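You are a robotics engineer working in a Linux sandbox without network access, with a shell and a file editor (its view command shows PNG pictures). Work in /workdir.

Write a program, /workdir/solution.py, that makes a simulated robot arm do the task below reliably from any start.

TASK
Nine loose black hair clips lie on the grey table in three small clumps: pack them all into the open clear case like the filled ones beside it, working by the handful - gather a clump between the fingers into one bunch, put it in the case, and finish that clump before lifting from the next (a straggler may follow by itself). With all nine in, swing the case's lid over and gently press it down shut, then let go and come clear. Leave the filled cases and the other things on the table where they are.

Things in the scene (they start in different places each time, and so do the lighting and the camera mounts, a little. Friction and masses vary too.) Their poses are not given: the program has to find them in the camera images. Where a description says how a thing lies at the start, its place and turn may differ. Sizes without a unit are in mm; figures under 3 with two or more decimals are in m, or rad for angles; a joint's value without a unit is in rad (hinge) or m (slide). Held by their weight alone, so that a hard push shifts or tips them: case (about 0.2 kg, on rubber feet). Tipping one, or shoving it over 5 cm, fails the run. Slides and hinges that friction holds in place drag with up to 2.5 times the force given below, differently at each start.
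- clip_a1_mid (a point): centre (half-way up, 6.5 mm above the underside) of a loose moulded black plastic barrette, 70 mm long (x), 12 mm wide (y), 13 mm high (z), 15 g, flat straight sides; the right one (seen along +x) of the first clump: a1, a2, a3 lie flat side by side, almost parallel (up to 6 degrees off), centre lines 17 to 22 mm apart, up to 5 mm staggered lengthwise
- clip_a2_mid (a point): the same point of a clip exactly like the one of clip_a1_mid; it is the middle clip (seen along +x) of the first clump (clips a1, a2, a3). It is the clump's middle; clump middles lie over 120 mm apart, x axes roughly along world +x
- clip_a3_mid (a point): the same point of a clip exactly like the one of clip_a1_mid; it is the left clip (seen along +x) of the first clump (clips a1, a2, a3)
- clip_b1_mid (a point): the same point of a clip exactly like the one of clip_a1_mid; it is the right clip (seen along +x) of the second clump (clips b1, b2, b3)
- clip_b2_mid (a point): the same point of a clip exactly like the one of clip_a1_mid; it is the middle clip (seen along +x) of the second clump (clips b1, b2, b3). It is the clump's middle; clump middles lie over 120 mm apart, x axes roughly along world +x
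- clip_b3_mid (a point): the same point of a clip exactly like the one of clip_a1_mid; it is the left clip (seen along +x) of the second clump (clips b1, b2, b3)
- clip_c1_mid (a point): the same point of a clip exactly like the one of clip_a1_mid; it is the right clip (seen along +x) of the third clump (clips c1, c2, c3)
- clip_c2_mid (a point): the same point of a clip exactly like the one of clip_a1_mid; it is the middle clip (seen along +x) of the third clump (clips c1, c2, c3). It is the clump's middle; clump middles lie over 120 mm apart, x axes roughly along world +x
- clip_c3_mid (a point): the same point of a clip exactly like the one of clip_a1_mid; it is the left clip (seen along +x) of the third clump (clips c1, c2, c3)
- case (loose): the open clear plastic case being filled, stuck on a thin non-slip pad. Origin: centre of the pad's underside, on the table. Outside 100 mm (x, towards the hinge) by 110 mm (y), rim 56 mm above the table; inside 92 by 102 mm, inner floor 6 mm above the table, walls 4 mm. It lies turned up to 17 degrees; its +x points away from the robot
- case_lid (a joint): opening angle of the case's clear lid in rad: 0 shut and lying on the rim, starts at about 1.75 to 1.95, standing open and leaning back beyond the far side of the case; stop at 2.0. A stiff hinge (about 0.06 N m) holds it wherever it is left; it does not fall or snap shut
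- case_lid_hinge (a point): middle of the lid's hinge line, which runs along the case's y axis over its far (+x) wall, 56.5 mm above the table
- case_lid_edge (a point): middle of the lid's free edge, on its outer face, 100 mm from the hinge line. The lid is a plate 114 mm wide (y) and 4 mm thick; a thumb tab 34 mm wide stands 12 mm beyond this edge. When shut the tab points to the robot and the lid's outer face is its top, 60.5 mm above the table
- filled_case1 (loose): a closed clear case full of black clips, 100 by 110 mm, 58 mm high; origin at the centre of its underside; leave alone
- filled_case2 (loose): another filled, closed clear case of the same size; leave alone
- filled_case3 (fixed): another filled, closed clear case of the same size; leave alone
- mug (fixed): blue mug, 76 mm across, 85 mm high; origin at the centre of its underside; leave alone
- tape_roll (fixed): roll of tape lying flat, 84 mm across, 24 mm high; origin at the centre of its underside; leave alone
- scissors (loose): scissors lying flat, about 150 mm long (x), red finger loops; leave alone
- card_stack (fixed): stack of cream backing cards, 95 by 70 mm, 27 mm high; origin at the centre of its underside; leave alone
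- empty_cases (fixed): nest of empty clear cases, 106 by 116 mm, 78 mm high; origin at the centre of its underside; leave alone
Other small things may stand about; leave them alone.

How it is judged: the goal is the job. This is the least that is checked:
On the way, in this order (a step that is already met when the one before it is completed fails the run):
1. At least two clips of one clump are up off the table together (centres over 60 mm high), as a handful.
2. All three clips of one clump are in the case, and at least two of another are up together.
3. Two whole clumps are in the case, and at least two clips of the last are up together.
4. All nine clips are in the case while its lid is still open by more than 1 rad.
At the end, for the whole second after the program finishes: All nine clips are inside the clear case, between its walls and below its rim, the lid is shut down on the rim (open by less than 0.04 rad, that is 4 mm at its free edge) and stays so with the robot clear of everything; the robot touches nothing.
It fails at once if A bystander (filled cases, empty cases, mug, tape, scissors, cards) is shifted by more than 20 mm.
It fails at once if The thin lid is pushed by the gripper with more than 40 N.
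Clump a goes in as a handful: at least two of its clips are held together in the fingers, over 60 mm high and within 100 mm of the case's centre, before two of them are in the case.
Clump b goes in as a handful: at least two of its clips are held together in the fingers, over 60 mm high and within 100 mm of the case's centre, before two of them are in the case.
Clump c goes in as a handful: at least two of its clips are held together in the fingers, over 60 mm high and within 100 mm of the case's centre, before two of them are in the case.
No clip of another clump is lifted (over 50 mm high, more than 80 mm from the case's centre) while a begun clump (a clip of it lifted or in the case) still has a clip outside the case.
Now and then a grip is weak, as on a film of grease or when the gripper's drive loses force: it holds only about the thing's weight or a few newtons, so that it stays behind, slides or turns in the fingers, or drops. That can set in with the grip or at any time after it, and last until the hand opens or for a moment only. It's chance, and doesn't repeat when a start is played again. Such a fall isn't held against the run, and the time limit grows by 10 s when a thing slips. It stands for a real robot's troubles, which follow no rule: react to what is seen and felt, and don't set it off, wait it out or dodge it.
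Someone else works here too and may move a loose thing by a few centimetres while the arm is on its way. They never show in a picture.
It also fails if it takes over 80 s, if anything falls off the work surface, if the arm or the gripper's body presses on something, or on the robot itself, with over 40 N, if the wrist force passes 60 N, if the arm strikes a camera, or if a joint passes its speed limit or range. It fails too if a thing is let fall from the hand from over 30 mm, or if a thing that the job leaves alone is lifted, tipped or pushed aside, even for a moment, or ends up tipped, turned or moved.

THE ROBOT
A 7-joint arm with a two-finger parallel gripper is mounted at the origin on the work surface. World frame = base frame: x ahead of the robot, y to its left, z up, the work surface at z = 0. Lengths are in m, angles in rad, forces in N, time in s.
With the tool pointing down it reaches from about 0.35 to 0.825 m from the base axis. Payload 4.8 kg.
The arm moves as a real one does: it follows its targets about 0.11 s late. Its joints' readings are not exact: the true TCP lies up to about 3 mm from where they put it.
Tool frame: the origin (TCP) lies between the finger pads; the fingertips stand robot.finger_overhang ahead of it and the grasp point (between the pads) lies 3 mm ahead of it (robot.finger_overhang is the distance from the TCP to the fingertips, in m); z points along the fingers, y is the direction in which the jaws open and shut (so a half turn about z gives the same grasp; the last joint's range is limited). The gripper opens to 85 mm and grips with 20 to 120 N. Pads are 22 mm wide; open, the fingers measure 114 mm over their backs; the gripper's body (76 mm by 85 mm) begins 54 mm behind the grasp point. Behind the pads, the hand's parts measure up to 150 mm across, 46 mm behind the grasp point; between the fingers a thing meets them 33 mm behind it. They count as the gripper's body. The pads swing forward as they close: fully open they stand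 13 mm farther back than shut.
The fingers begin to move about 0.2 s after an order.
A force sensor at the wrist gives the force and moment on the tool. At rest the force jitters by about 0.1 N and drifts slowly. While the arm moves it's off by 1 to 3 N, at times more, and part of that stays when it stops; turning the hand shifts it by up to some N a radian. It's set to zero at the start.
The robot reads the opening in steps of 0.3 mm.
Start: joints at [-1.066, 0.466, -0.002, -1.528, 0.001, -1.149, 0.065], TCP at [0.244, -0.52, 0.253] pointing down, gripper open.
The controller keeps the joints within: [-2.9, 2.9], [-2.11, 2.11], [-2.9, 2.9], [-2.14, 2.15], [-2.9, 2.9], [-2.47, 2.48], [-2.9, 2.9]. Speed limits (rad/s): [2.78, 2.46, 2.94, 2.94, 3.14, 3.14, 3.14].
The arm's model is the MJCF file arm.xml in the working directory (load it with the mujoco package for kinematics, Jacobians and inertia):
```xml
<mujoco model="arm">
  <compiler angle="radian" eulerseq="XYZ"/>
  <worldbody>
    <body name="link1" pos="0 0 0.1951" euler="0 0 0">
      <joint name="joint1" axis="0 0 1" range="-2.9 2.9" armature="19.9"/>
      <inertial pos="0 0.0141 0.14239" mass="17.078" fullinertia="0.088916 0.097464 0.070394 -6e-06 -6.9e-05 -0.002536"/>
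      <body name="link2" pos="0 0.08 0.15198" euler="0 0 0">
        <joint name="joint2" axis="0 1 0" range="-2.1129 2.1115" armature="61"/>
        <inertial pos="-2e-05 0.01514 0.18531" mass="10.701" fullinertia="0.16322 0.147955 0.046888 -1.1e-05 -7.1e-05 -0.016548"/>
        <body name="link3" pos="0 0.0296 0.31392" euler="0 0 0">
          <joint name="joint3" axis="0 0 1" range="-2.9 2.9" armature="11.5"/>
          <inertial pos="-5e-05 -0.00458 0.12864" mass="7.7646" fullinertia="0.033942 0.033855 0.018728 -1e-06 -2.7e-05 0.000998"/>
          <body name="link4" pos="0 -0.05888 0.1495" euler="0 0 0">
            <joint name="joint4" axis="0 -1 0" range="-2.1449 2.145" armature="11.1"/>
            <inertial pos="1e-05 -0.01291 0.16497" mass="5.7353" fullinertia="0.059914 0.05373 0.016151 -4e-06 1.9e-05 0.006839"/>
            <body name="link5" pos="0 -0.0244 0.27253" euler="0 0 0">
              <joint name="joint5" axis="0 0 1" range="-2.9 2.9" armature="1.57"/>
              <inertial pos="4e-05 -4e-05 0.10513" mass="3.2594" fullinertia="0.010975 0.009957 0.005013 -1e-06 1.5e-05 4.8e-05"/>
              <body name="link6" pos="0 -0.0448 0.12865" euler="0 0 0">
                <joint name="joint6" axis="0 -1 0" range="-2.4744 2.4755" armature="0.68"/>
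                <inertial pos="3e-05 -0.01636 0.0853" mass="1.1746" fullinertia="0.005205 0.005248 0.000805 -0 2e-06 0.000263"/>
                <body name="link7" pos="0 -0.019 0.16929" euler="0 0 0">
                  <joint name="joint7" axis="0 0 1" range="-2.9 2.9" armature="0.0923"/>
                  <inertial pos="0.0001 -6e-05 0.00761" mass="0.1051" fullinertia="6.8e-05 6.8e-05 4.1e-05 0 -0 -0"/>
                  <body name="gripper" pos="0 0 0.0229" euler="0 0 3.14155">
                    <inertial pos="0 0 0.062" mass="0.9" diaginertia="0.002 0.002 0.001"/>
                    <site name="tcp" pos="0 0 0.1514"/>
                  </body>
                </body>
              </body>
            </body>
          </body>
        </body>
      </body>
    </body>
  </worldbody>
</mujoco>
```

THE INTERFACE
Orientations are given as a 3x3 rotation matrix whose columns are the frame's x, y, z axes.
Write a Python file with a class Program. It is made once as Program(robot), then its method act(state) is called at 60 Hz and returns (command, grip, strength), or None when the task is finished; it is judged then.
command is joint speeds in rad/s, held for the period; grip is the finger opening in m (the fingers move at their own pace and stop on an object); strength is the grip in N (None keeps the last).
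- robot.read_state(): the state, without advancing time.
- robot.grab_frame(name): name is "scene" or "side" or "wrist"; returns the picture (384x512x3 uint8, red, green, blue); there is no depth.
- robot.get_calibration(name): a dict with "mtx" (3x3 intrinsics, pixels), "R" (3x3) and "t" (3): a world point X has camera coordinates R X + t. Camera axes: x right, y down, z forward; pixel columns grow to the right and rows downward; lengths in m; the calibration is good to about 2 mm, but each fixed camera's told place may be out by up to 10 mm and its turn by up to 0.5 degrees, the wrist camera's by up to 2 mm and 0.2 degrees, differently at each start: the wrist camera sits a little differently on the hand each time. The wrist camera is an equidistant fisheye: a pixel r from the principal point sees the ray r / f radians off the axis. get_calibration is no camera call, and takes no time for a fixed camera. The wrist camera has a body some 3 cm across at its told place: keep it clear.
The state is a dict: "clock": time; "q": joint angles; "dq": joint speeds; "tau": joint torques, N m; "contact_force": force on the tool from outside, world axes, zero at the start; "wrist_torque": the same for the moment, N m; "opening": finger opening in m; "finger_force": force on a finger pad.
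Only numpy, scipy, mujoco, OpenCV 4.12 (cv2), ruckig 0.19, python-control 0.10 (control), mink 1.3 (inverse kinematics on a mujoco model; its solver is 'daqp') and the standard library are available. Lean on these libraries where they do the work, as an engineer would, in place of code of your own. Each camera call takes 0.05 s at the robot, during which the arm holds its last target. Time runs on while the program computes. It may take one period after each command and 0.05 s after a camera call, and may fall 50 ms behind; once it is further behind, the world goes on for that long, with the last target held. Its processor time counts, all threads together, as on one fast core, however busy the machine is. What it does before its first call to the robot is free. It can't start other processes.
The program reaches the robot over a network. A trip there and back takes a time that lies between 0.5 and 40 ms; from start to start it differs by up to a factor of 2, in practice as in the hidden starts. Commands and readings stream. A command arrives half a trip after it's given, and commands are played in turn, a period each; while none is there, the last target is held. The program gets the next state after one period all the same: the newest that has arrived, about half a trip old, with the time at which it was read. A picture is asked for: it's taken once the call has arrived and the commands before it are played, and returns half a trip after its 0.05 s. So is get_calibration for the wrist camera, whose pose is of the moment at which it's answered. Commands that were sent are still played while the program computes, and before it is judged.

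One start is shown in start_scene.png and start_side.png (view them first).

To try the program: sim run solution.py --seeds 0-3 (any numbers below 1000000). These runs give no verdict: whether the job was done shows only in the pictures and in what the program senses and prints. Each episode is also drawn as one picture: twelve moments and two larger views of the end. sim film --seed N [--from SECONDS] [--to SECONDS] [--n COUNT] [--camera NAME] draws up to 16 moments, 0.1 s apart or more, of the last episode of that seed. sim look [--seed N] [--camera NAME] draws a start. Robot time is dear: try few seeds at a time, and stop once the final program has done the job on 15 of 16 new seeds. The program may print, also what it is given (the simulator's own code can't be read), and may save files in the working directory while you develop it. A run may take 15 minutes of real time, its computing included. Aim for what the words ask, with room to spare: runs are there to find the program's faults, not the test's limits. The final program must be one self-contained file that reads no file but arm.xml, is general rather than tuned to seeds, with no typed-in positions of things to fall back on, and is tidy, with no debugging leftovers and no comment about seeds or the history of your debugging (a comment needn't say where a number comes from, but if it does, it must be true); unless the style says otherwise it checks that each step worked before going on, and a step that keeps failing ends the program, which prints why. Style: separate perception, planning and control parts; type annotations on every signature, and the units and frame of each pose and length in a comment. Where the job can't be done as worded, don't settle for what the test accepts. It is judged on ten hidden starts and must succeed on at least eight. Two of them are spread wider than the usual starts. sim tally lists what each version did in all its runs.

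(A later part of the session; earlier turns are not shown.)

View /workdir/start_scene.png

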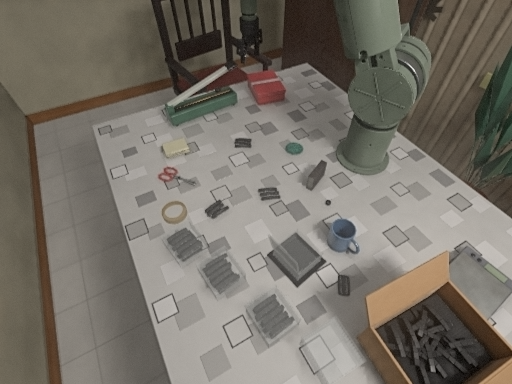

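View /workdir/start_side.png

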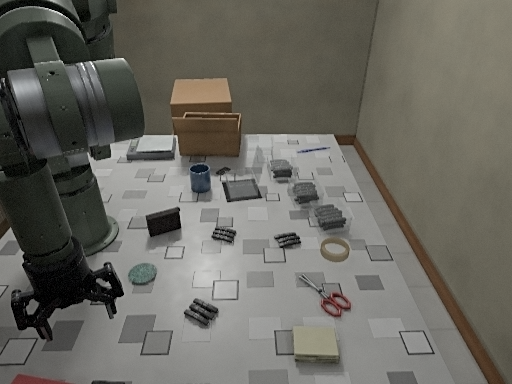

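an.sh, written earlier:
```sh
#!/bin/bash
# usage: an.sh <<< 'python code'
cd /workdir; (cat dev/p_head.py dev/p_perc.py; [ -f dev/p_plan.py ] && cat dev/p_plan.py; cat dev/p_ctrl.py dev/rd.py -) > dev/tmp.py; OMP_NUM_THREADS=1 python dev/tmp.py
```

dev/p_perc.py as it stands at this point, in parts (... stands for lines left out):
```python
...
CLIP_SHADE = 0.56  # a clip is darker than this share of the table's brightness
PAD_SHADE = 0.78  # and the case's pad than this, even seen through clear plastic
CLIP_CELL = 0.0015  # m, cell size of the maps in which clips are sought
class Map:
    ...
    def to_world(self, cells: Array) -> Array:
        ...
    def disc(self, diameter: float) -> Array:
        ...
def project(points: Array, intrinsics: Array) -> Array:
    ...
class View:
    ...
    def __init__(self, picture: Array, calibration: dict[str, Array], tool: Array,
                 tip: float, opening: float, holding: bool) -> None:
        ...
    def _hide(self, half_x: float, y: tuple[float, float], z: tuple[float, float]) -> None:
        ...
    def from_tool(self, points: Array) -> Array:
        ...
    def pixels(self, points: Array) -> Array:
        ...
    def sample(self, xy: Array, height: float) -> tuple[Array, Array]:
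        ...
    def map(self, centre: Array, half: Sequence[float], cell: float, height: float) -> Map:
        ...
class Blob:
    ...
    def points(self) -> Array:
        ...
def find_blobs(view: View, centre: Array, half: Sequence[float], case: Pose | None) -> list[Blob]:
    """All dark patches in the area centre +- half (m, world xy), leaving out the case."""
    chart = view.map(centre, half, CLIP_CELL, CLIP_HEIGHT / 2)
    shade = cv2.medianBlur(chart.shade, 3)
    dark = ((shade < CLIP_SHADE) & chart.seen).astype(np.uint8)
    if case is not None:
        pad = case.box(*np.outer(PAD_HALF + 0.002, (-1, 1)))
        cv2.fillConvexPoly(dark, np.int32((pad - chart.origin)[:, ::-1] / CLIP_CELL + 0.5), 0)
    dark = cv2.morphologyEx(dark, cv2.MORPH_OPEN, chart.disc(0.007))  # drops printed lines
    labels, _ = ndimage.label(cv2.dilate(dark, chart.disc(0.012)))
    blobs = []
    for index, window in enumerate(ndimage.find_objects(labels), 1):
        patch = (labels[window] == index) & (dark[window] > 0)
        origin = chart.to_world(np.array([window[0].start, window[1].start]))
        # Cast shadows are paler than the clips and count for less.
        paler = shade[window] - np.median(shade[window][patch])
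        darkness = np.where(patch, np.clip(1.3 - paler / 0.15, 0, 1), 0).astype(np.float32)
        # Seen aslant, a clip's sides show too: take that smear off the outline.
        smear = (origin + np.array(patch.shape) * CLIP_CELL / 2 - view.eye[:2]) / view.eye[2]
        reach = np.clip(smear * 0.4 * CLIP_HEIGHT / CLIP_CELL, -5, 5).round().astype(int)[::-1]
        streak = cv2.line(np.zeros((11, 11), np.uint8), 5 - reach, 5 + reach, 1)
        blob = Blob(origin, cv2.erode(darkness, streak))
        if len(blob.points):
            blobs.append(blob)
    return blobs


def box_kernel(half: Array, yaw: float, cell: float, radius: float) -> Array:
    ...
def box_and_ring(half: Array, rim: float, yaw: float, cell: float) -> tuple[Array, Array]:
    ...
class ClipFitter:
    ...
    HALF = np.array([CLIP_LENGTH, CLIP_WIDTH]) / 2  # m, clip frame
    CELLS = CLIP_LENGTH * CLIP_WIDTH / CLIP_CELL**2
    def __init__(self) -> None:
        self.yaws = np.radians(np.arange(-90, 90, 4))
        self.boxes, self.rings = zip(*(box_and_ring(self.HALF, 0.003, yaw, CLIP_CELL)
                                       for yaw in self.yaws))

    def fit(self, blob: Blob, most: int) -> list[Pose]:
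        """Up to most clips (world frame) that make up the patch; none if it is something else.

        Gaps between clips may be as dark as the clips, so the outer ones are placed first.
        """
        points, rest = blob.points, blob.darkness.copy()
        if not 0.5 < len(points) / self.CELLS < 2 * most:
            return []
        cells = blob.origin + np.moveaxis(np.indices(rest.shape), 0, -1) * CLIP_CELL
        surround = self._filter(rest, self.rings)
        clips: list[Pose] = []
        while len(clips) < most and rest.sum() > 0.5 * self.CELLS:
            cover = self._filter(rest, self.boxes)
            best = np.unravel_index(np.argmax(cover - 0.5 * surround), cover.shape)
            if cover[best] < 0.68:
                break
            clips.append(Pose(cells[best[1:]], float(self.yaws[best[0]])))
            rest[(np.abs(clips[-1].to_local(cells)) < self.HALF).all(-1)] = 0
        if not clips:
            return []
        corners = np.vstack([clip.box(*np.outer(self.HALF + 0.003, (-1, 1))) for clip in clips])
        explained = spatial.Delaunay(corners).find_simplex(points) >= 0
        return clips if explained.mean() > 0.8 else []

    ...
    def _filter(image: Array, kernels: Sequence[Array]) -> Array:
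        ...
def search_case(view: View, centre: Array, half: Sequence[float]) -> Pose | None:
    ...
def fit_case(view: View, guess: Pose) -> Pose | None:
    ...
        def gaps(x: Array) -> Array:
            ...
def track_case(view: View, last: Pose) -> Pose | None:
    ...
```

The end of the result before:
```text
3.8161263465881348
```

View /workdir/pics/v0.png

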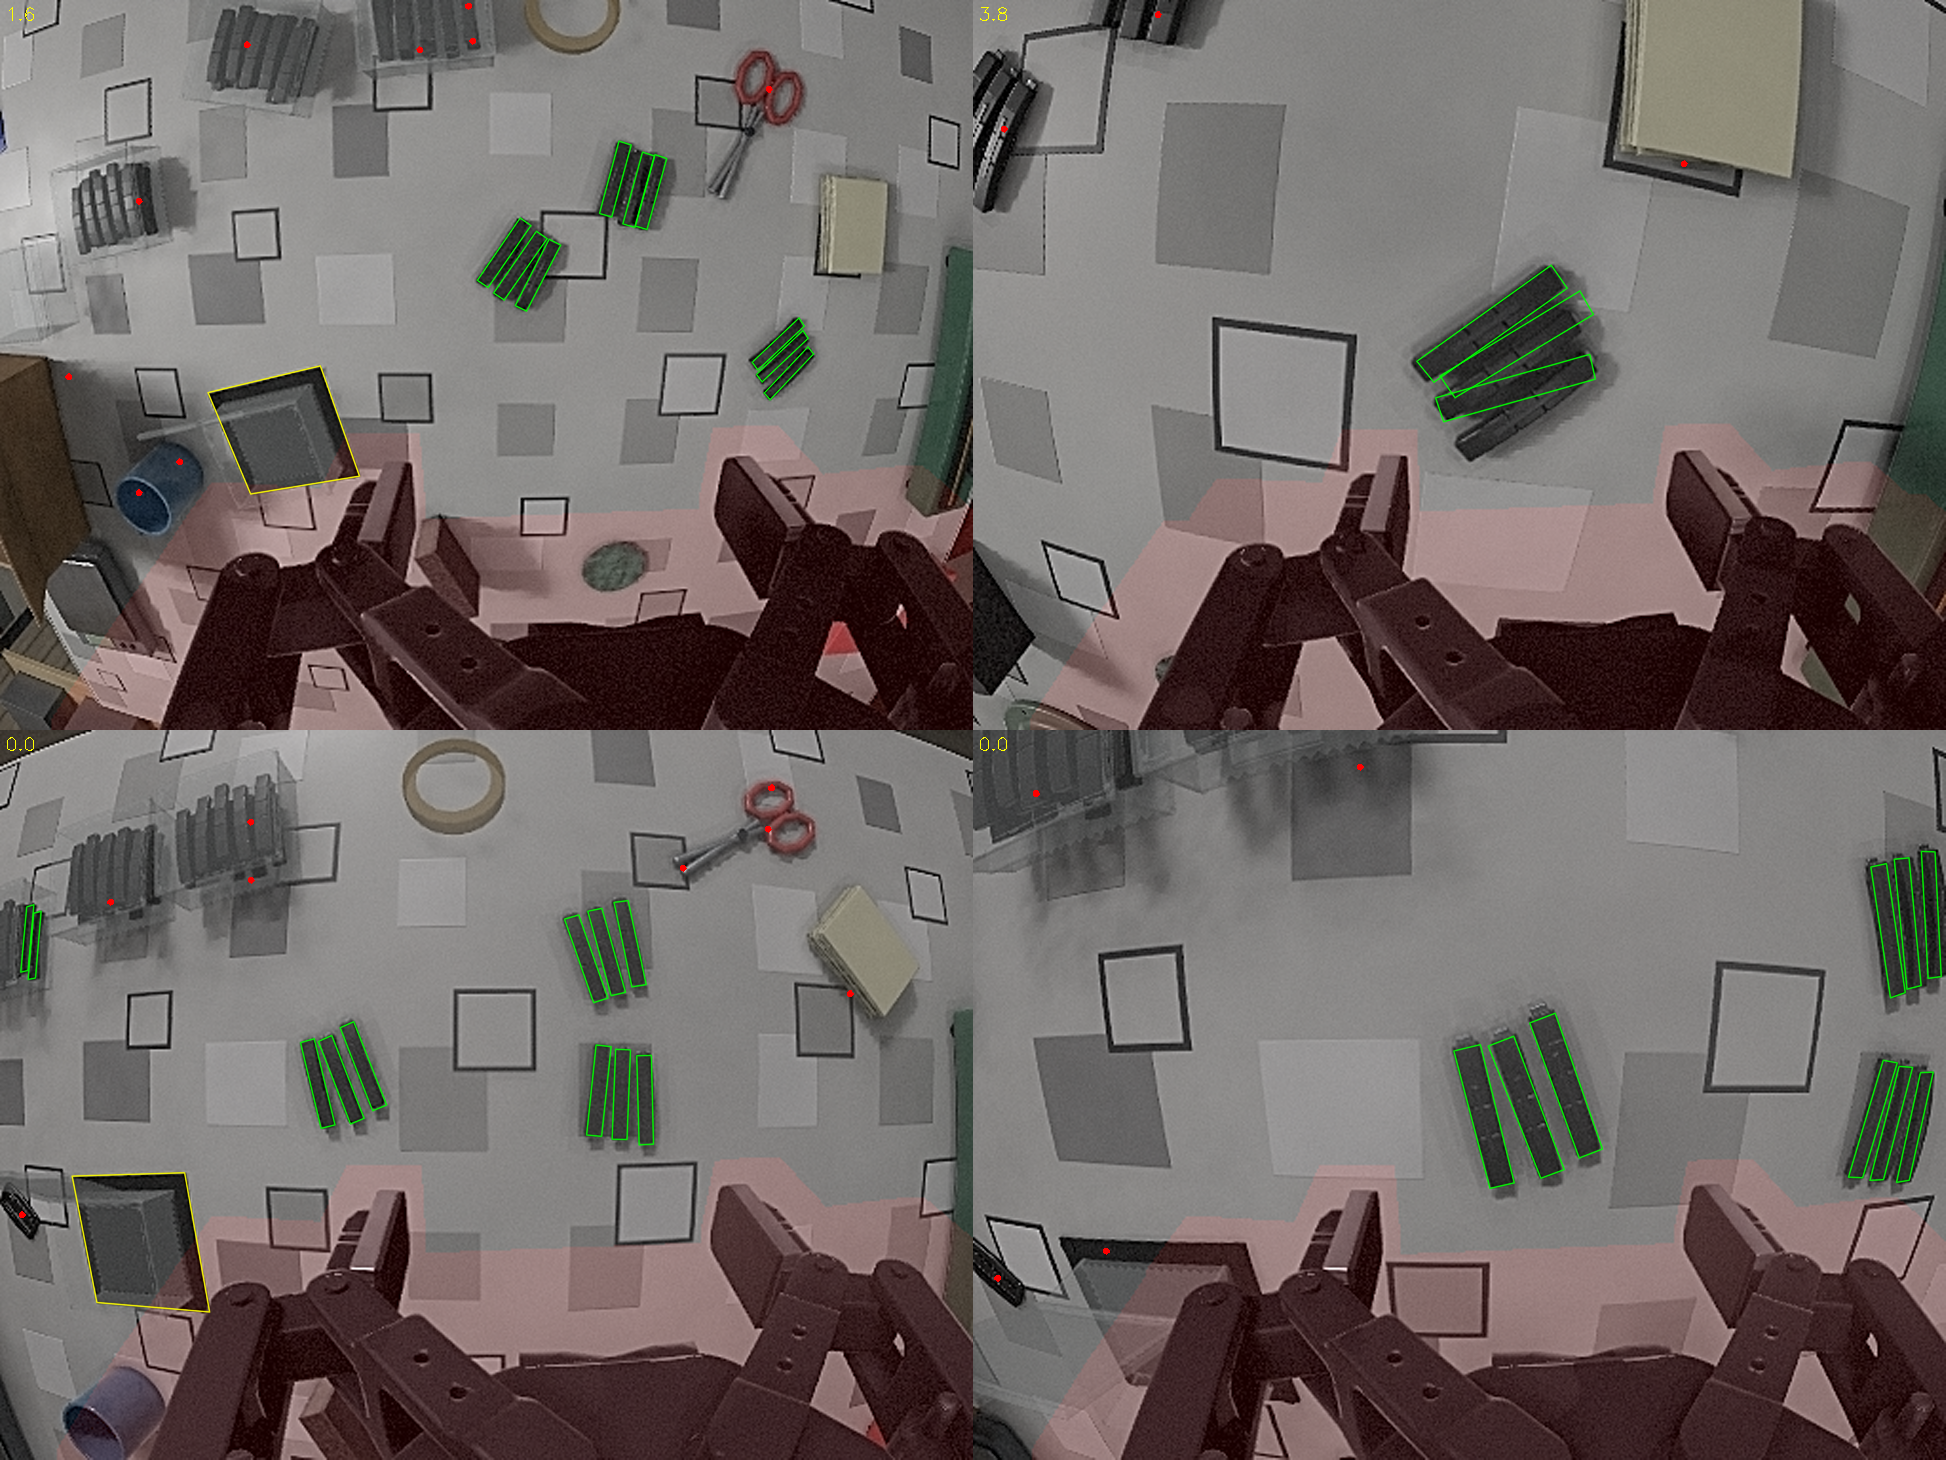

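```bash
cd /workdir && python - <<'E'
s=open('dev/p_perc.py').read()
s=s.replace("smear * 0.4 *","smear * 0.3 *")
s=s.replace('''        self.boxes, self.rings = zip(*(box_and_ring(self.HALF, 0.003, yaw, CLIP_CELL)
                                       for yaw in self.yaws))
''','''        self.boxes = [box_and_ring(self.HALF - (0.002, 0.001), 0.003, yaw, CLIP_CELL)[0]
                      for yaw in self.yaws]
        self.rings = [box_and_ring(self.HALF, 0.003, yaw, CLIP_CELL)[1] for yaw in self.yaws]
''').replace("cover - 0.5 * surround","cover - 0.6 * surround").replace("cover[best] < 0.68","cover[best] < 0.72")
open('dev/p_perc.py','w').write(s)
E
dev/an.sh <<'E'
S,T=load()
v=mkview(S[1])
for b in find_blobs(v,np.array([.48,-.336]),(.1,.1),None): print(FIT.fit(b,3))
E
cat dev/p_head.py dev/p_perc.py dev/p_ctrl.py dev/probe2.py dev/log.py > dev/run.py; sim run dev/run.py --seeds 2
dev/an.sh <<'E'
S,T=load()
trace(T,3.0,17,6)
sheet([cv2.resize(l['im'][...,::-1],None,fx=1,fy=1)  for l in S[1:]],4)
E
```

View /workdir/pics/v0.png

```text
[Pose(xy=array([ 0.5015, -0.325 ]), yaw=-0.8028514559173916), Pose(xy=array([ 0.4745, -0.3415]), yaw=-1.1519173063162575), Pose(xy=array([ 0.494 , -0.3355]), yaw=-0.8028514559173916)]
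seed 2: ran (51.23 s, 0.75 s of it while the program computed)
  peaks (forces smoothed over 0.04 s; joint_speed as a share of its limit): {'wrist_N': 47.87, 'joint_speed': 0.6}; upsets: ['case was moved 19 mm at 10.2 s']
  printed:
    data/log_0.4487.pkl
    Pose(xy=array([0.39518892, 0.19823279]), yaw=0.22766937213963712) [Pose(xy=array([ 0.4825, -0.337 ]), yaw=-0.8028514559173916), Pose(xy=array([ 0.5745, -0.0565]), yaw=-0.4768867007324003), Pose(xy=array([ 0.65  , -0.1605]), yaw=-0.24434609527920614)]
    [[0.0007, -0.0195], [0.0015, 0.0196], [-0.0022, -0.0002]] Pose(xy=array([ 0.5755, -0.0525]), yaw=-0.5470051352429957)
    table 0.0017690586300234817 5.925
    closed 0.035032 29.450527131557465 7.1083 [-0.00075487  0.00081123  0.00279044]
    Pose(xy=array([0.41779532, 0.18988009]), yaw=0.22972940013024715)
    Pose(xy=array([0.41704102, 0.18890312]), yaw=0.23051701651908937)
    floor True 0.008889649057703182 15.7833 [-1.33072202 -0.73429897  3.50618488]
    [[-0.0005, 0.0206], [0.0008, -0.0179], [-0.0003, -0.0027]] Pose(xy=array([ 0.6485, -0.156 ]), yaw=-0.26760032162382336)
    closed 0.035032 30.216511487960815 22.675 [ 0.00085079 -0.00106457  0.00147093]
    Pose(xy=array([0.41836157, 0.18912842]), yaw=0.22999425470149146)
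    Pose(xy=array([0.41630787, 0.18937893]), yaw=0.230200261211007)
    floor True 0.01973618164484551 31.7167 [ 1.24998727  0.52327301 12.70368509]
    [[-0.0035, -0.0216], [0.0042, 0.0209], [-0.0007, 0.0007]] Pose(xy=array([ 0.4845, -0.333 ]), yaw=-0.8028514559173916)
    closed 0.035032 31.98878288269043 38.825 [ 0.00270478 -0.00106289  0.00271517]
    Pose(xy=array([0.41801087, 0.1890605 ]), yaw=0.23176935097271184)
    Pose(xy=array([0.41644543, 0.18889307]), yaw=0.22977272207946844)
    floor True 0.033488217073286426 47.8167 [ 1.86749324  0.39544233 15.71918821]
seed 2 drawn, picture: /workdir/pics/film_5_2.png
1 run
3.092 cmd [575.  -55.9 125.5] err [ 0.2  0.8 46.2] F [ 0.2  1.3 -0.7] o 76.1 g 76.0 ff 0.0 dq 0.840
3.192 cmd [574.7 -56.3 106. ] err [-0.8  0.4 30.5] F [-0.6 -0.5 -1.1] o 76.1 g 76.0 ff 0.0 dq 0.580
3.292 cmd [574.5 -56.5  98.1] err [-1.5  0.1 14.4] F [ 0.7 -1.2 -2.2] o 76.1 g 76.0 ff 0.0 dq 0.324
3.392 cmd [574.5 -56.5  97. ] err [-1.7 -0.1  3.3] F [ 0.  -0.2 -0.2] o 76.1 g 76.0 ff 0.0 dq 0.128
3.492 cmd [574.5 -56.5  97. ] err [-1.5 -0.1  0.5] F [-0.3  0.   0. ] o 76.1 g 76.0 ff 0.0 dq 0.022
3.592 cmd [574.5 -56.5  97. ] err [-1.2 -0.1  0.5] F [ 0.2 -0.1  0.3] o 76.1 g 76.0 ff 0.0 dq 0.006
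3.842 cmd [574.5 -56.4  95.1] err [-1.  -0.6  3.1] F [-0.3  0.2  0.9] o 76.1 g 76.0 ff 0.0 dq 0.014
3.942 cmd [574.6 -55.9  85.9] err [-0.9 -1.1 11.6] F [0.5 0.6 1.1] o 76.1 g 76.0 ff 0.0 dq 0.081
4.042 cmd [574.8 -55.   71.5] err [ 0.8 -2.  20.8] F [ 2.2 -0.5  0.1] o 76.1 g 76.0 ff 0.0 dq 0.225
4.142 cmd [574.9 -54.2  56.5] err [ 1.2 -2.8 23.3] F [-0.9  0.3  0.8] o 76.1 g 76.0 ff 0.0 dq 0.283
4.242 cmd [575.  -53.3  41.5] err [-1.  -3.3 20.3] F [ 0.3 -0.5  0.1] o 76.1 g 76.0 ff 0.0 dq 0.305
4.342 cmd [575.2 -52.6  28.4] err [-3.4 -2.2 14.5] F [ 0.6  0.2 -0.2] o 76.1 g 76.0 ff 0.0 dq 0.293
4.442 cmd [575.2 -52.3  22.8] err [-3.7 -0.4  5.7] F [ 0.2  0.1 -0.7] o 76.1 g 76.0 ff 0.0 dq 0.186
4.542 cmd [575.2 -52.2  22.3] err [-3.4  0.9 -0.5] F [-0.6  0.2 -0.1] o 76.1 g 76.0 ff 0.0 dq 0.061
4.642 cmd [575.2 -52.2  21.1] err [-3.6  1.2 -0.7] F [0.2 0.1 0.4] o 76.1 g 76.0 ff 0.0 dq 0.005
4.742 cmd [575.2 -52.2  19.1] err [-3.5  1.2  1.3] F [ 0.3 -0.   0.5] o 76.1 g 76.0 ff 0.0 dq 0.032
4.842 cmd [575.2 -52.2  17.1] err [-1.4  1.1  3.6] F [0.2 1.1 0. ] o 76.1 g 76.0 ff 0.0 dq 0.043
4.942 cmd [575.2 -52.2  15.1] err [1.7 1.1 5. ] F [ 0.3 -0.1  0. ] o 76.1 g 76.0 ff 0.0 dq 0.047
5.042 cmd [575.2 -52.2  16.3] err [2.6 1.1 1.1] F [-0.7  0.2 -0.2] o 76.1 g 76.0 ff 0.0 dq 0.058
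5.142 cmd [575.2 -52.2  15.9] err [ 1.7  1.1 -1.2] F [-0.3 -0.3 -0.3] o 76.1 g 76.0 ff 0.0 dq 0.017
5.242 cmd [575.2 -52.2  15.5] err [ 1.7  1.1 -0.9] F [0.2 0.1 0.1] o 76.1 g 76.0 ff 0.0 dq 0.027
5.342 cmd [575.2 -52.2  15.1] err [ 1.7  1.1 -0.5] F [-0.   0.   0.1] o 76.1 g 76.0 ff 0.0 dq 0.010
5.442 cmd [575.2 -52.2  14.7] err [ 1.7  1.1 -0.1] F [-0.1  0.3  0.3] o 76.1 g 76.0 ff 0.0 dq 0.007
5.542 cmd [575.2 -52.2  14.3] err [2.1 0.4 0.3] F [-0.6  0.2  0.4] o 76.1 g 76.0 ff 0.0 dq 0.026
5.642 cmd [575.2 -52.2  13.9] err [ 2.4 -0.4  0.8] F [0.2 0.5 0.1] o 76.1 g 76.0 ff 0.0 dq 0.019
5.742 cmd [575.2 -52.2  13.5] err [ 1.  -0.9  0.9] F [ 0.5 -0.3  0.4] o 76.1 g 76.0 ff 0.0 dq 0.040
5.842 cmd [575.2 -52.2  13.1] err [-0.4 -0.9  1.1] F [-0.1  0.1  0.5] o 76.1 g 76.0 ff 0.0 dq 0.023
5.942 cmd [575.2 -52.2  14.1] err [-0.7 -0.9 -0. ] F [-0.8  0.3  4.3] o 76.1 g 76.0 ff 2.1 dq 0.001
6.042 cmd [575.2 -52.2  16.7] err [-0.5 -0.9 -2.3] F [-0.4  0.6  0.2] o 76.1 g 76.0 ff 0.0 dq 0.021
6.142 cmd [575.2 -52.2  22.2] err [ 1.  -1.  -5.1] F [-0.4  0.1 -0.3] o 76.1 g 76.0 ff 0.0 dq 0.068
6.242 cmd [575.2 -52.2  24.7] err [ 0.1 -0.9 -3.4] F [-0.3 -0.3  0.1] o 76.1 g 76.0 ff 0.0 dq 0.114
6.342 cmd [575.2 -52.2  24.7] err [-0.6 -0.9 -0.5] F [ 0.1  0.6 -0.3] o 76.1 g 70.8 ff 0.0 dq 0.042
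6.442 cmd [575.2 -52.2  24.7] err [-0.2 -0.9  1.4] F [0.3 0.4 0.2] o 76.1 g 62.8 ff 0.0 dq 0.023
6.542 cmd [575.2 -52.2  24.7] err [-0.3 -0.9  1.7] F [ 0.1 -0.1 -0.3] o 72.8 g 54.8 ff 0.0 dq 0.009
6.642 cmd [575.2 -52.2  24.7] err [-0.5 -0.9  1.7] F [-0.4  0.  -0.4] o 64.6 g 46.8 ff 0.0 dq 0.006
6.742 cmd [575.2 -52.2  24.7] err [-0.6 -0.9  1.7] F [ 0.2  0.  -0.4] o 56.8 g 38.8 ff 0.0 dq 0.005
6.842 cmd [575.2 -52.2  24.7] err [-0.7 -0.3  1.7] F [0.5 0.1 0.1] o 48.6 g 30.8 ff 0.0 dq 0.014
6.942 cmd [575.2 -52.2  24.7] err [-0.7  0.4  1.7] F [0.3 0.3 0. ] o 40.8 g 22.8 ff 0.0 dq 0.012
7.042 cmd [575.2 -52.2  24.7] err [-0.8  0.8  1.8] F [ 1.2 -3.1 21.9] o 35.0 g 14.8 ff 29.9 dq 0.002
7.142 cmd [575.2 -52.2  24.9] err [-0.8  0.8  1.7] F [ 1.4 -3.1 19. ] o 35.0 g 0.0 ff 29.4 dq 0.001
7.242 cmd [575.2 -52.2  28.6] err [-0.8  0.8 -2. ] F [ 1.3 -3.2 19. ] o 35.0 g 0.0 ff 29.4 dq 0.001
7.342 cmd [575.2 -52.2  37.4] err [ -2.7   0.9 -10.2] F [-0.7  0.4 -0.9] o 35.0 g 0.0 ff 30.0 dq 0.122
7.442 cmd [575.2 -52.2  45.1] err [ -5.9   1.  -14.3] F [-0.4 -0.7 -0.9] o 35.0 g 0.0 ff 30.0 dq 0.175
7.542 cmd [575.2 -52.2  47. ] err [-5.2  1.  -9.2] F [-0.5  0.3 -0.6] o 35.0 g 0.0 ff 30.0 dq 0.119
7.642 cmd [575.2 -52.2  47. ] err [ 0.3  0.8 -1.7] F [ 0.4 -0.3  0.2] o 35.0 g 0.0 ff 30.0 dq 0.085
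7.742 cmd [575.2 -52.2  47. ] err [4.3 0.8 2.9] F [ 0.5 -0.  -0.5] o 35.0 g 0.0 ff 30.0 dq 0.027
7.892 cmd [575.2 -52.2  47.7] err [4.6 0.7 2.6] F [-0.1  0.  -0.7] o 35.0 g 0.0 ff 30.0 dq 0.006
7.992 cmd [575.2 -52.2  54.2] err [ 4.6  0.8 -3.8] F [-0.6  0.3 -0.8] o 35.0 g 0.0 ff 30.0 dq 0.018
8.092 cmd [575.2 -52.2  70.2] err [  4.    1.2 -15.7] F [-0.1  0.5  0.2] o 35.0 g 0.0 ff 30.0 dq 0.182
8.192 cmd [575.2 -52.2  90.4] err [  1.    1.1 -23.9] F [ 1.  -0.7 -0.4] o 35.0 g 0.0 ff 30.0 dq 0.329
8.292 cmd [573.4 -50.5 107.6] err [ -1.4  -1.2 -23.7] F [-1.5  0.6 -1.1] o 35.0 g 0.0 ff 30.0 dq 0.373
8.392 cmd [567.4 -46.  115.8] err [  2.   -5.1 -13.2] F [ 0.8  0.  -1.4] o 35.0 g 0.0 ff 30.0 dq 0.313
8.492 cmd [560.9 -41.4 117. ] err [10.8 -7.1  0.3] F [ 2.  -2.1 -0.3] o 35.0 g 0.0 ff 30.0 dq 0.644
8.592 cmd [554.4 -36.9 117. ] err [13.7 -7.3  6.3] F [ 2.  -0.4 -2.4] o 35.0 g 0.0 ff 30.0 dq 1.219
8.692 cmd [547.9 -32.3 117. ] err [10.8 -6.7  6.1] F [ 1.3 -0.6 -1.4] o 35.0 g 0.0 ff 30.0 dq 1.681
8.792 cmd [541.4 -27.7 117. ] err [ 9.9 -6.6  4.7] F [ 0.3 -0.3  1.2] o 35.0 g 0.0 ff 30.0 dq 1.842
8.892 cmd [534.9 -23.1 117. ] err [ 9.7 -6.5  3.7] F [-0.5  0.  -0. ] o 35.0 g 0.0 ff 30.0 dq 1.869
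8.992 cmd [528.4 -18.6 117. ] err [ 9.8 -6.4  3.5] F [-2.3 -0.4  0.3] o 35.0 g 0.0 ff 30.0 dq 1.873
9.092 cmd [521.9 -14.  117. ] err [ 9.9 -6.3  3.6] F [-0.6 -0.8 -1. ] o 35.0 g 0.0 ff 30.0 dq 1.871
9.192 cmd [515.4  -9.4 117. ] err [10.  -6.3  3.7] F [ 1.4  1.4 -2.5] o 35.0 g 0.0 ff 30.0 dq 1.870
9.292 cmd [508.9  -4.8 117. ] err [10.  -6.3  3.8] F [ 0.6  0.4 -0.3] o 35.0 g 0.0 ff 30.0 dq 1.868
9.392 cmd [502.4  -0.2 117. ] err [10.1 -6.2  3.7] F [-0.2 -0.5  0.5] o 35.0 g 0.0 ff 30.0 dq 1.866
9.492 cmd [495.9   4.3 117. ] err [10.1 -6.2  3.7] F [ 0.4 -0.4 -1.4] o 35.0 g 0.0 ff 30.0 dq 1.863
9.592 cmd [489.4   8.9 117. ] err [10.1 -6.2  3.6] F [-0.4 -1.8 -1.4] o 35.0 g 0.0 ff 30.0 dq 1.862
9.692 cmd [482.9  13.5 117. ] err [10.1 -6.1  3.6] F [ 1.1 -1.4 -1.1] o 35.0 g 0.0 ff 30.0 dq 1.859
9.792 cmd [476.4  18.1 117. ] err [10.1 -6.1  3.5] F [-1.1 -1.6 -1.1] o 35.0 g 0.0 ff 30.0 dq 1.856
9.892 cmd [469.9  22.6 117. ] err [10.1 -6.1  3.5] F [-0.3 -0.4 -1.2] o 35.0 g 0.0 ff 30.0 dq 1.856
9.992 cmd [463.4  27.2 117. ] err [10.2 -6.1  3.5] F [-2.1  1.   1.4] o 35.0 g 0.0 ff 30.0 dq 1.851
10.092 cmd [456.9  31.8 117. ] err [10.2 -6.   3.5] F [ 0.5 -1.1  0.7] o 35.0 g 0.0 ff 30.0 dq 1.849
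10.192 cmd [450.4  36.4 117. ] err [10.2 -6.   3.4] F [-2.  -1.7 -0.8] o 35.0 g 0.0 ff 30.0 dq 1.848
10.292 cmd [443.9  40.9 117. ] err [10.2 -6.   3.4] F [ 0.5 -2.2 -1.2] o 35.0 g 0.0 ff 30.0 dq 1.770
10.392 cmd [437.4  45.5 117. ] err [10.2 -5.9  3.4] F [-1.4 -0.3 -0.5] o 35.0 g 0.0 ff 30.0 dq 0.435
10.492 cmd [431.3  50.  117. ] err [10.2 -5.9  3.2] F [-0.9 -0.2 -0.5] o 35.0 g 0.0 ff 30.0 dq 0.188
10.592 cmd [429.1  52.1 117. ] err [ 5.3 -3.5  2.1] F [-0.9 -0.2 -0.7] o 35.0 g 0.0 ff 30.0 dq 0.180
10.692 cmd [429.   52.1 117. ] err [-0.3 -0.2  0.6] F [-0.4  1.2 -0.8] o 35.0 g 0.0 ff 30.0 dq 0.062
10.792 cmd [429.   52.1 117. ] err [-0.4  0.5  0.6] F [-0.6 -0.5 -0.6] o 35.0 g 0.0 ff 30.0 dq 0.011
10.942 cmd [429.   52.8 117. ] err [ 0.  -0.3  0.7] F [-0.6 -0.6 -0.6] o 35.0 g 0.0 ff 30.0 dq 0.004
11.042 cmd [428.5  59.3 117. ] err [ 0.7 -6.7  0.7] F [-0.5 -0.9 -0.5] o 35.0 g 0.0 ff 30.0 dq 0.022
11.142 cmd [427.  77. 117.] err [  1.6 -20.4   0.7] F [-1.2 -1.  -1.1] o 35.0 g 0.0 ff 30.0 dq 0.197
11.242 cmd [424.8 104.  117. ] err [  1.7 -33.2   0.6] F [-0.7 -2.6  0.2] o 35.0 g 0.0 ff 30.0 dq 0.469
11.342 cmd [422.4 133.9 117. ] err [  0.6 -38.4   0. ] F [-2.2 -0.8 -1.5] o 35.0 g 0.0 ff 30.0 dq 0.655
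11.442 cmd [420.1 161.7 117. ] err [  1.3 -35.3   0.3] F [ 0.7 -0.   0.4] o 35.0 g 0.0 ff 30.0 dq 0.683
11.542 cmd [418.5 180.9 117. ] err [  0.8 -24.8   0.8] F [ 0.1 -1.3 -0. ] o 35.0 g 0.0 ff 30.0 dq 0.580
11.642 cmd [417.9 188.8 117. ] err [-0.1 -9.7  1.3] F [-1.1  0.5 -1.5] o 35.0 g 0.0 ff 30.0 dq 0.356
11.742 cmd [417.8 189.9 117. ] err [-0.9  0.2  1.2] F [-0.6  1.5  0.1] o 35.0 g 0.0 ff 30.0 dq 0.115
11.842 cmd [417.8 189.9 117. ] err [-0.7  1.6  0.6] F [-0.3 -0.4 -0.3] o 35.0 g 0.0 ff 30.0 dq 0.025
11.942 cmd [417.8 189.9 117. ] err [-0.8  1.1  0.1] F [-0.4 -0.4 -0. ] o 35.0 g 0.0 ff 30.0 dq 0.018
12.100 cmd [417.8 189.9 115.1] err [0.3 0.  2.3] F [-0.5 -0.3 -0.6] o 35.0 g 0.0 ff 30.0 dq 0.014
12.200 cmd [417.7 189.7 107.3] err [ 0.1 -0.5  8.6] F [ 0.  -0.9  0.2] o 35.0 g 0.0 ff 30.0 dq 0.080
12.300 cmd [417.6 189.6  97.3] err [ 2.7  0.6 13.5] F [-0.3 -0.8  0.1] o 35.0 g 0.0 ff 30.0 dq 0.268
12.400 cmd [417.5 189.5  87.3] err [ 6.2  2.6 15.5] F [-0.2  1.   0.8] o 35.0 g 0.0 ff 30.0 dq 0.269
12.500 cmd [417.4 189.3  77.3] err [ 3.5  1.2 13.6] F [ 0.2 -2.1 -0.4] o 35.0 g 0.0 ff 30.0 dq 0.273
12.600 cmd [417.3 189.2  67.3] err [-0.9 -1.  11.1] F [-1.6 -1.3 -1. ] o 35.0 g 0.0 ff 30.0 dq 0.266
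12.700 cmd [417.1 189.   57.3] err [-2.2 -1.7 10.5] F [-0.7 -1.4  0.4] o 35.0 g 0.0 ff 30.0 dq 0.252
12.800 cmd [417.1 188.9  49.5] err [-1.  -1.1  9.3] F [-0.5  0.6 -0.1] o 35.0 g 0.0 ff 30.0 dq 0.234
12.900 cmd [417.  188.9  47.8] err [ 0.2 -0.5  4.4] F [-0.9  0.3 -1. ] o 35.0 g 0.0 ff 30.0 dq 0.133
13.000 cmd [417.  188.9  47.8] err [-0.2 -0.6  0.9] F [-0.7 -0.4 -0.8] o 35.0 g 0.0 ff 30.0 dq 0.046
13.100 cmd [417.  188.9  47.8] err [-0.6 -0.8 -0.2] F [-0.5 -0.2 -0.7] o 35.0 g 0.0 ff 30.0 dq 0.003
13.200 cmd [417.  188.9  47.3] err [-0.6 -0.8  0.3] F [-0.5 -0.3 -0.5] o 35.0 g 0.0 ff 30.0 dq 0.002
13.300 cmd [417.  188.9  46.7] err [-0.6 -0.8  0.9] F [-0.7 -0.2 -0.4] o 35.0 g 0.0 ff 30.0 dq 0.004
13.400 cmd [417.  188.9  46.1] err [-0.  -0.4  1.5] F [-0.6 -0.6 -0.6] o 35.0 g 0.0 ff 30.0 dq 0.014
13.500 cmd [417.  188.9  45.5] err [ 0.4 -0.1  2.2] F [-0.7 -0.5 -0.5] o 35.0 g 0.0 ff 30.0 dq 0.013
13.600 cmd [417.  188.9  44.9] err [0.5 0.2 2.4] F [-1.  -0.7 -0.5] o 35.0 g 0.0 ff 30.0 dq 0.016
13.700 cmd [417.  188.9  44.3] err [0.2 0.4 2.1] F [-0.5 -0.6 -0.6] o 35.0 g 0.0 ff 30.0 dq 0.024
13.800 cmd [417.  188.9  43.7] err [0.1 0.4 1.5] F [-0.5 -0.6 -0.6] o 35.0 g 0.0 ff 30.0 dq 0.026
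13.900 cmd [417.  188.9  43.1] err [0.1 0.3 1.2] F [-0.3 -0.3 -0.3] o 35.0 g 0.0 ff 30.0 dq 0.016
14.000 cmd [417.  188.9  42.5] err [0.2 0.5 1.2] F [-0.7 -0.5 -0.7] o 35.0 g 0.0 ff 30.0 dq 0.015
14.100 cmd [417.  188.9  41.9] err [0.3 0.6 1.4] F [-0.2 -0.4 -0.6] o 35.0 g 0.0 ff 30.0 dq 0.015
14.200 cmd [417.  188.9  41.3] err [0.2 0.4 1.5] F [-0.5 -0.5 -0.3] o 35.0 g 0.0 ff 30.0 dq 0.022
14.300 cmd [417.  188.9  40.7] err [-0.5 -0.   1.3] F [-0.4  0.1 -0.7] o 35.0 g 0.0 ff 30.0 dq 0.015
14.400 cmd [417.  188.9  40.1] err [-0.8 -0.   1.2] F [-0.4 -0.4 -0.6] o 35.0 g 0.0 ff 30.0 dq 0.015
14.500 cmd [417.  188.9  39.5] err [-0.8  0.   1.1] F [-0.5 -0.4 -0.5] o 35.0 g 0.0 ff 30.0 dq 0.014
14.600 cmd [417.  188.9  38.9] err [-0.7 -0.1  1. ] F [-0.6  0.1 -0.2] o 35.0 g 0.0 ff 30.0 dq 0.015
14.700 cmd [417.  188.9  38.3] err [-0.7 -0.1  1. ] F [-0.4 -0.2 -0.2] o 35.0 g 0.0 ff 30.0 dq 0.013
14.800 cmd [417.  188.9  37.7] err [-0.8 -0.   1. ] F [-0.8 -0.2 -0.5] o 35.0 g 0.0 ff 30.0 dq 0.013
14.900 cmd [417.  188.9  37.1] err [-0.8  0.1  0.9] F [-0.7 -0.2 -0.4] o 35.0 g 0.0 ff 30.0 dq 0.015
15.000 cmd [417.  188.9  36.5] err [-0.6 -0.1  0.9] F [-0.8 -0.2 -0.3] o 35.0 g 0.0 ff 30.0 dq 0.015
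15.100 cmd [417.  188.9  35.9] err [-0.6  0.   0.9] F [-1.3  0.4 -0.3] o 35.0 g 0.0 ff 30.0 dq 0.014
15.200 cmd [417.  188.9  35.3] err [-0.7  0.1  0.9] F [-0.7  0.2 -0.5] o 35.0 g 0.0 ff 30.0 dq 0.014
15.300 cmd [417.  188.9  34.7] err [-0.6 -0.   0.8] F [-0.9 -0.1 -0.2] o 35.0 g 0.0 ff 30.0 dq 0.024
15.400 cmd [417.  188.9  34.1] err [-0.3 -0.5  0.8] F [-0.6 -0.2 -0.1] o 35.0 g 0.0 ff 30.0 dq 0.013
15.500 cmd [417.  188.9  33.5] err [-0.2 -0.7  0.8] F [-0.8  0.1  0. ] o 35.0 g 0.0 ff 30.0 dq 0.014
15.600 cmd [417.  188.9  32.9] err [-0.2 -0.7  0.8] F [-1.  -0.2 -0. ] o 35.0 g 0.0 ff 30.0 dq 0.013
15.700 cmd [417.  188.9  32.3] err [ 0.  -0.8  0.8] F [-0.6 -0.1  0.1] o 35.0 g 0.0 ff 30.0 dq 0.017
15.800 cmd [417.  188.9  32.7] err [ 0.1 -0.8 -0.1] F [-1.9 -0.8 11.6] o 35.0 g 0.0 ff 31.5 dq 0.011
15.900 cmd [417.  188.9  32.7] err [ 0.1 -0.8 -0.2] F [-1.6 -0.5 30.1] o 35.0 g 0.0 ff 33.9 dq 0.002
16.100 cmd [417.  188.9  32.7] err [ 0.1 -0.8 -0.2] F [-1.7 -0.6 30. ] o 35.0 g 39.0 ff 33.8 dq 0.001
16.200 cmd [417.  188.9  32.7] err [ 0.1 -0.8 -0.2] F [-1.7 -0.7 30. ] o 35.0 g 41.0 ff 33.8 dq 0.010
16.300 cmd [417.  188.9  32.7] err [-0.1 -0.8 -0.3] F [-1.4 -0.2 -0.1] o 37.1 g 41.0 ff 0.0 dq 0.005
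16.400 cmd [417.  188.9  32.7] err [-0.1 -0.8 -0.3] F [-0.6 -0.1 -0. ] o 41.1 g 41.0 ff 0.0 dq 0.003
16.500 cmd [417.  188.9  33.3] err [-0.1 -0.8 -1. ] F [-0.8 -0.2  0. ] o 41.1 g 41.0 ff 0.0 dq 0.001
16.600 cmd [417.  188.9  39.8] err [ 1.  -0.2 -7. ] F [-1.1 -0.6 -0.2] o 41.1 g 41.0 ff 0.0 dq 0.024
16.700 cmd [417.  188.9  55.7] err [  2.3  -0.2 -18.2] F [-1.8 -0.3 -1. ] o 41.1 g 41.0 ff 0.0 dq 0.276
16.800 cmd [417.  188.9  75.5] err [  0.8  -1.5 -25.4] F [-2.1 -0.8 -1.4] o 41.1 g 41.0 ff 0.0 dq 0.412
16.900 cmd [417.  188.9  95.2] err [  0.3  -1.6 -26.9] F [-1.8 -1.6  3.5] o 41.1 g 41.0 ff 0.0 dq 0.482
17.000 cmd [417.  188.9 110.6] err [  1.1  -0.9 -21.4] F [ 0.8 -1.5 -0.6] o 41.1 g 41.0 ff 0.0 dq 0.465
```

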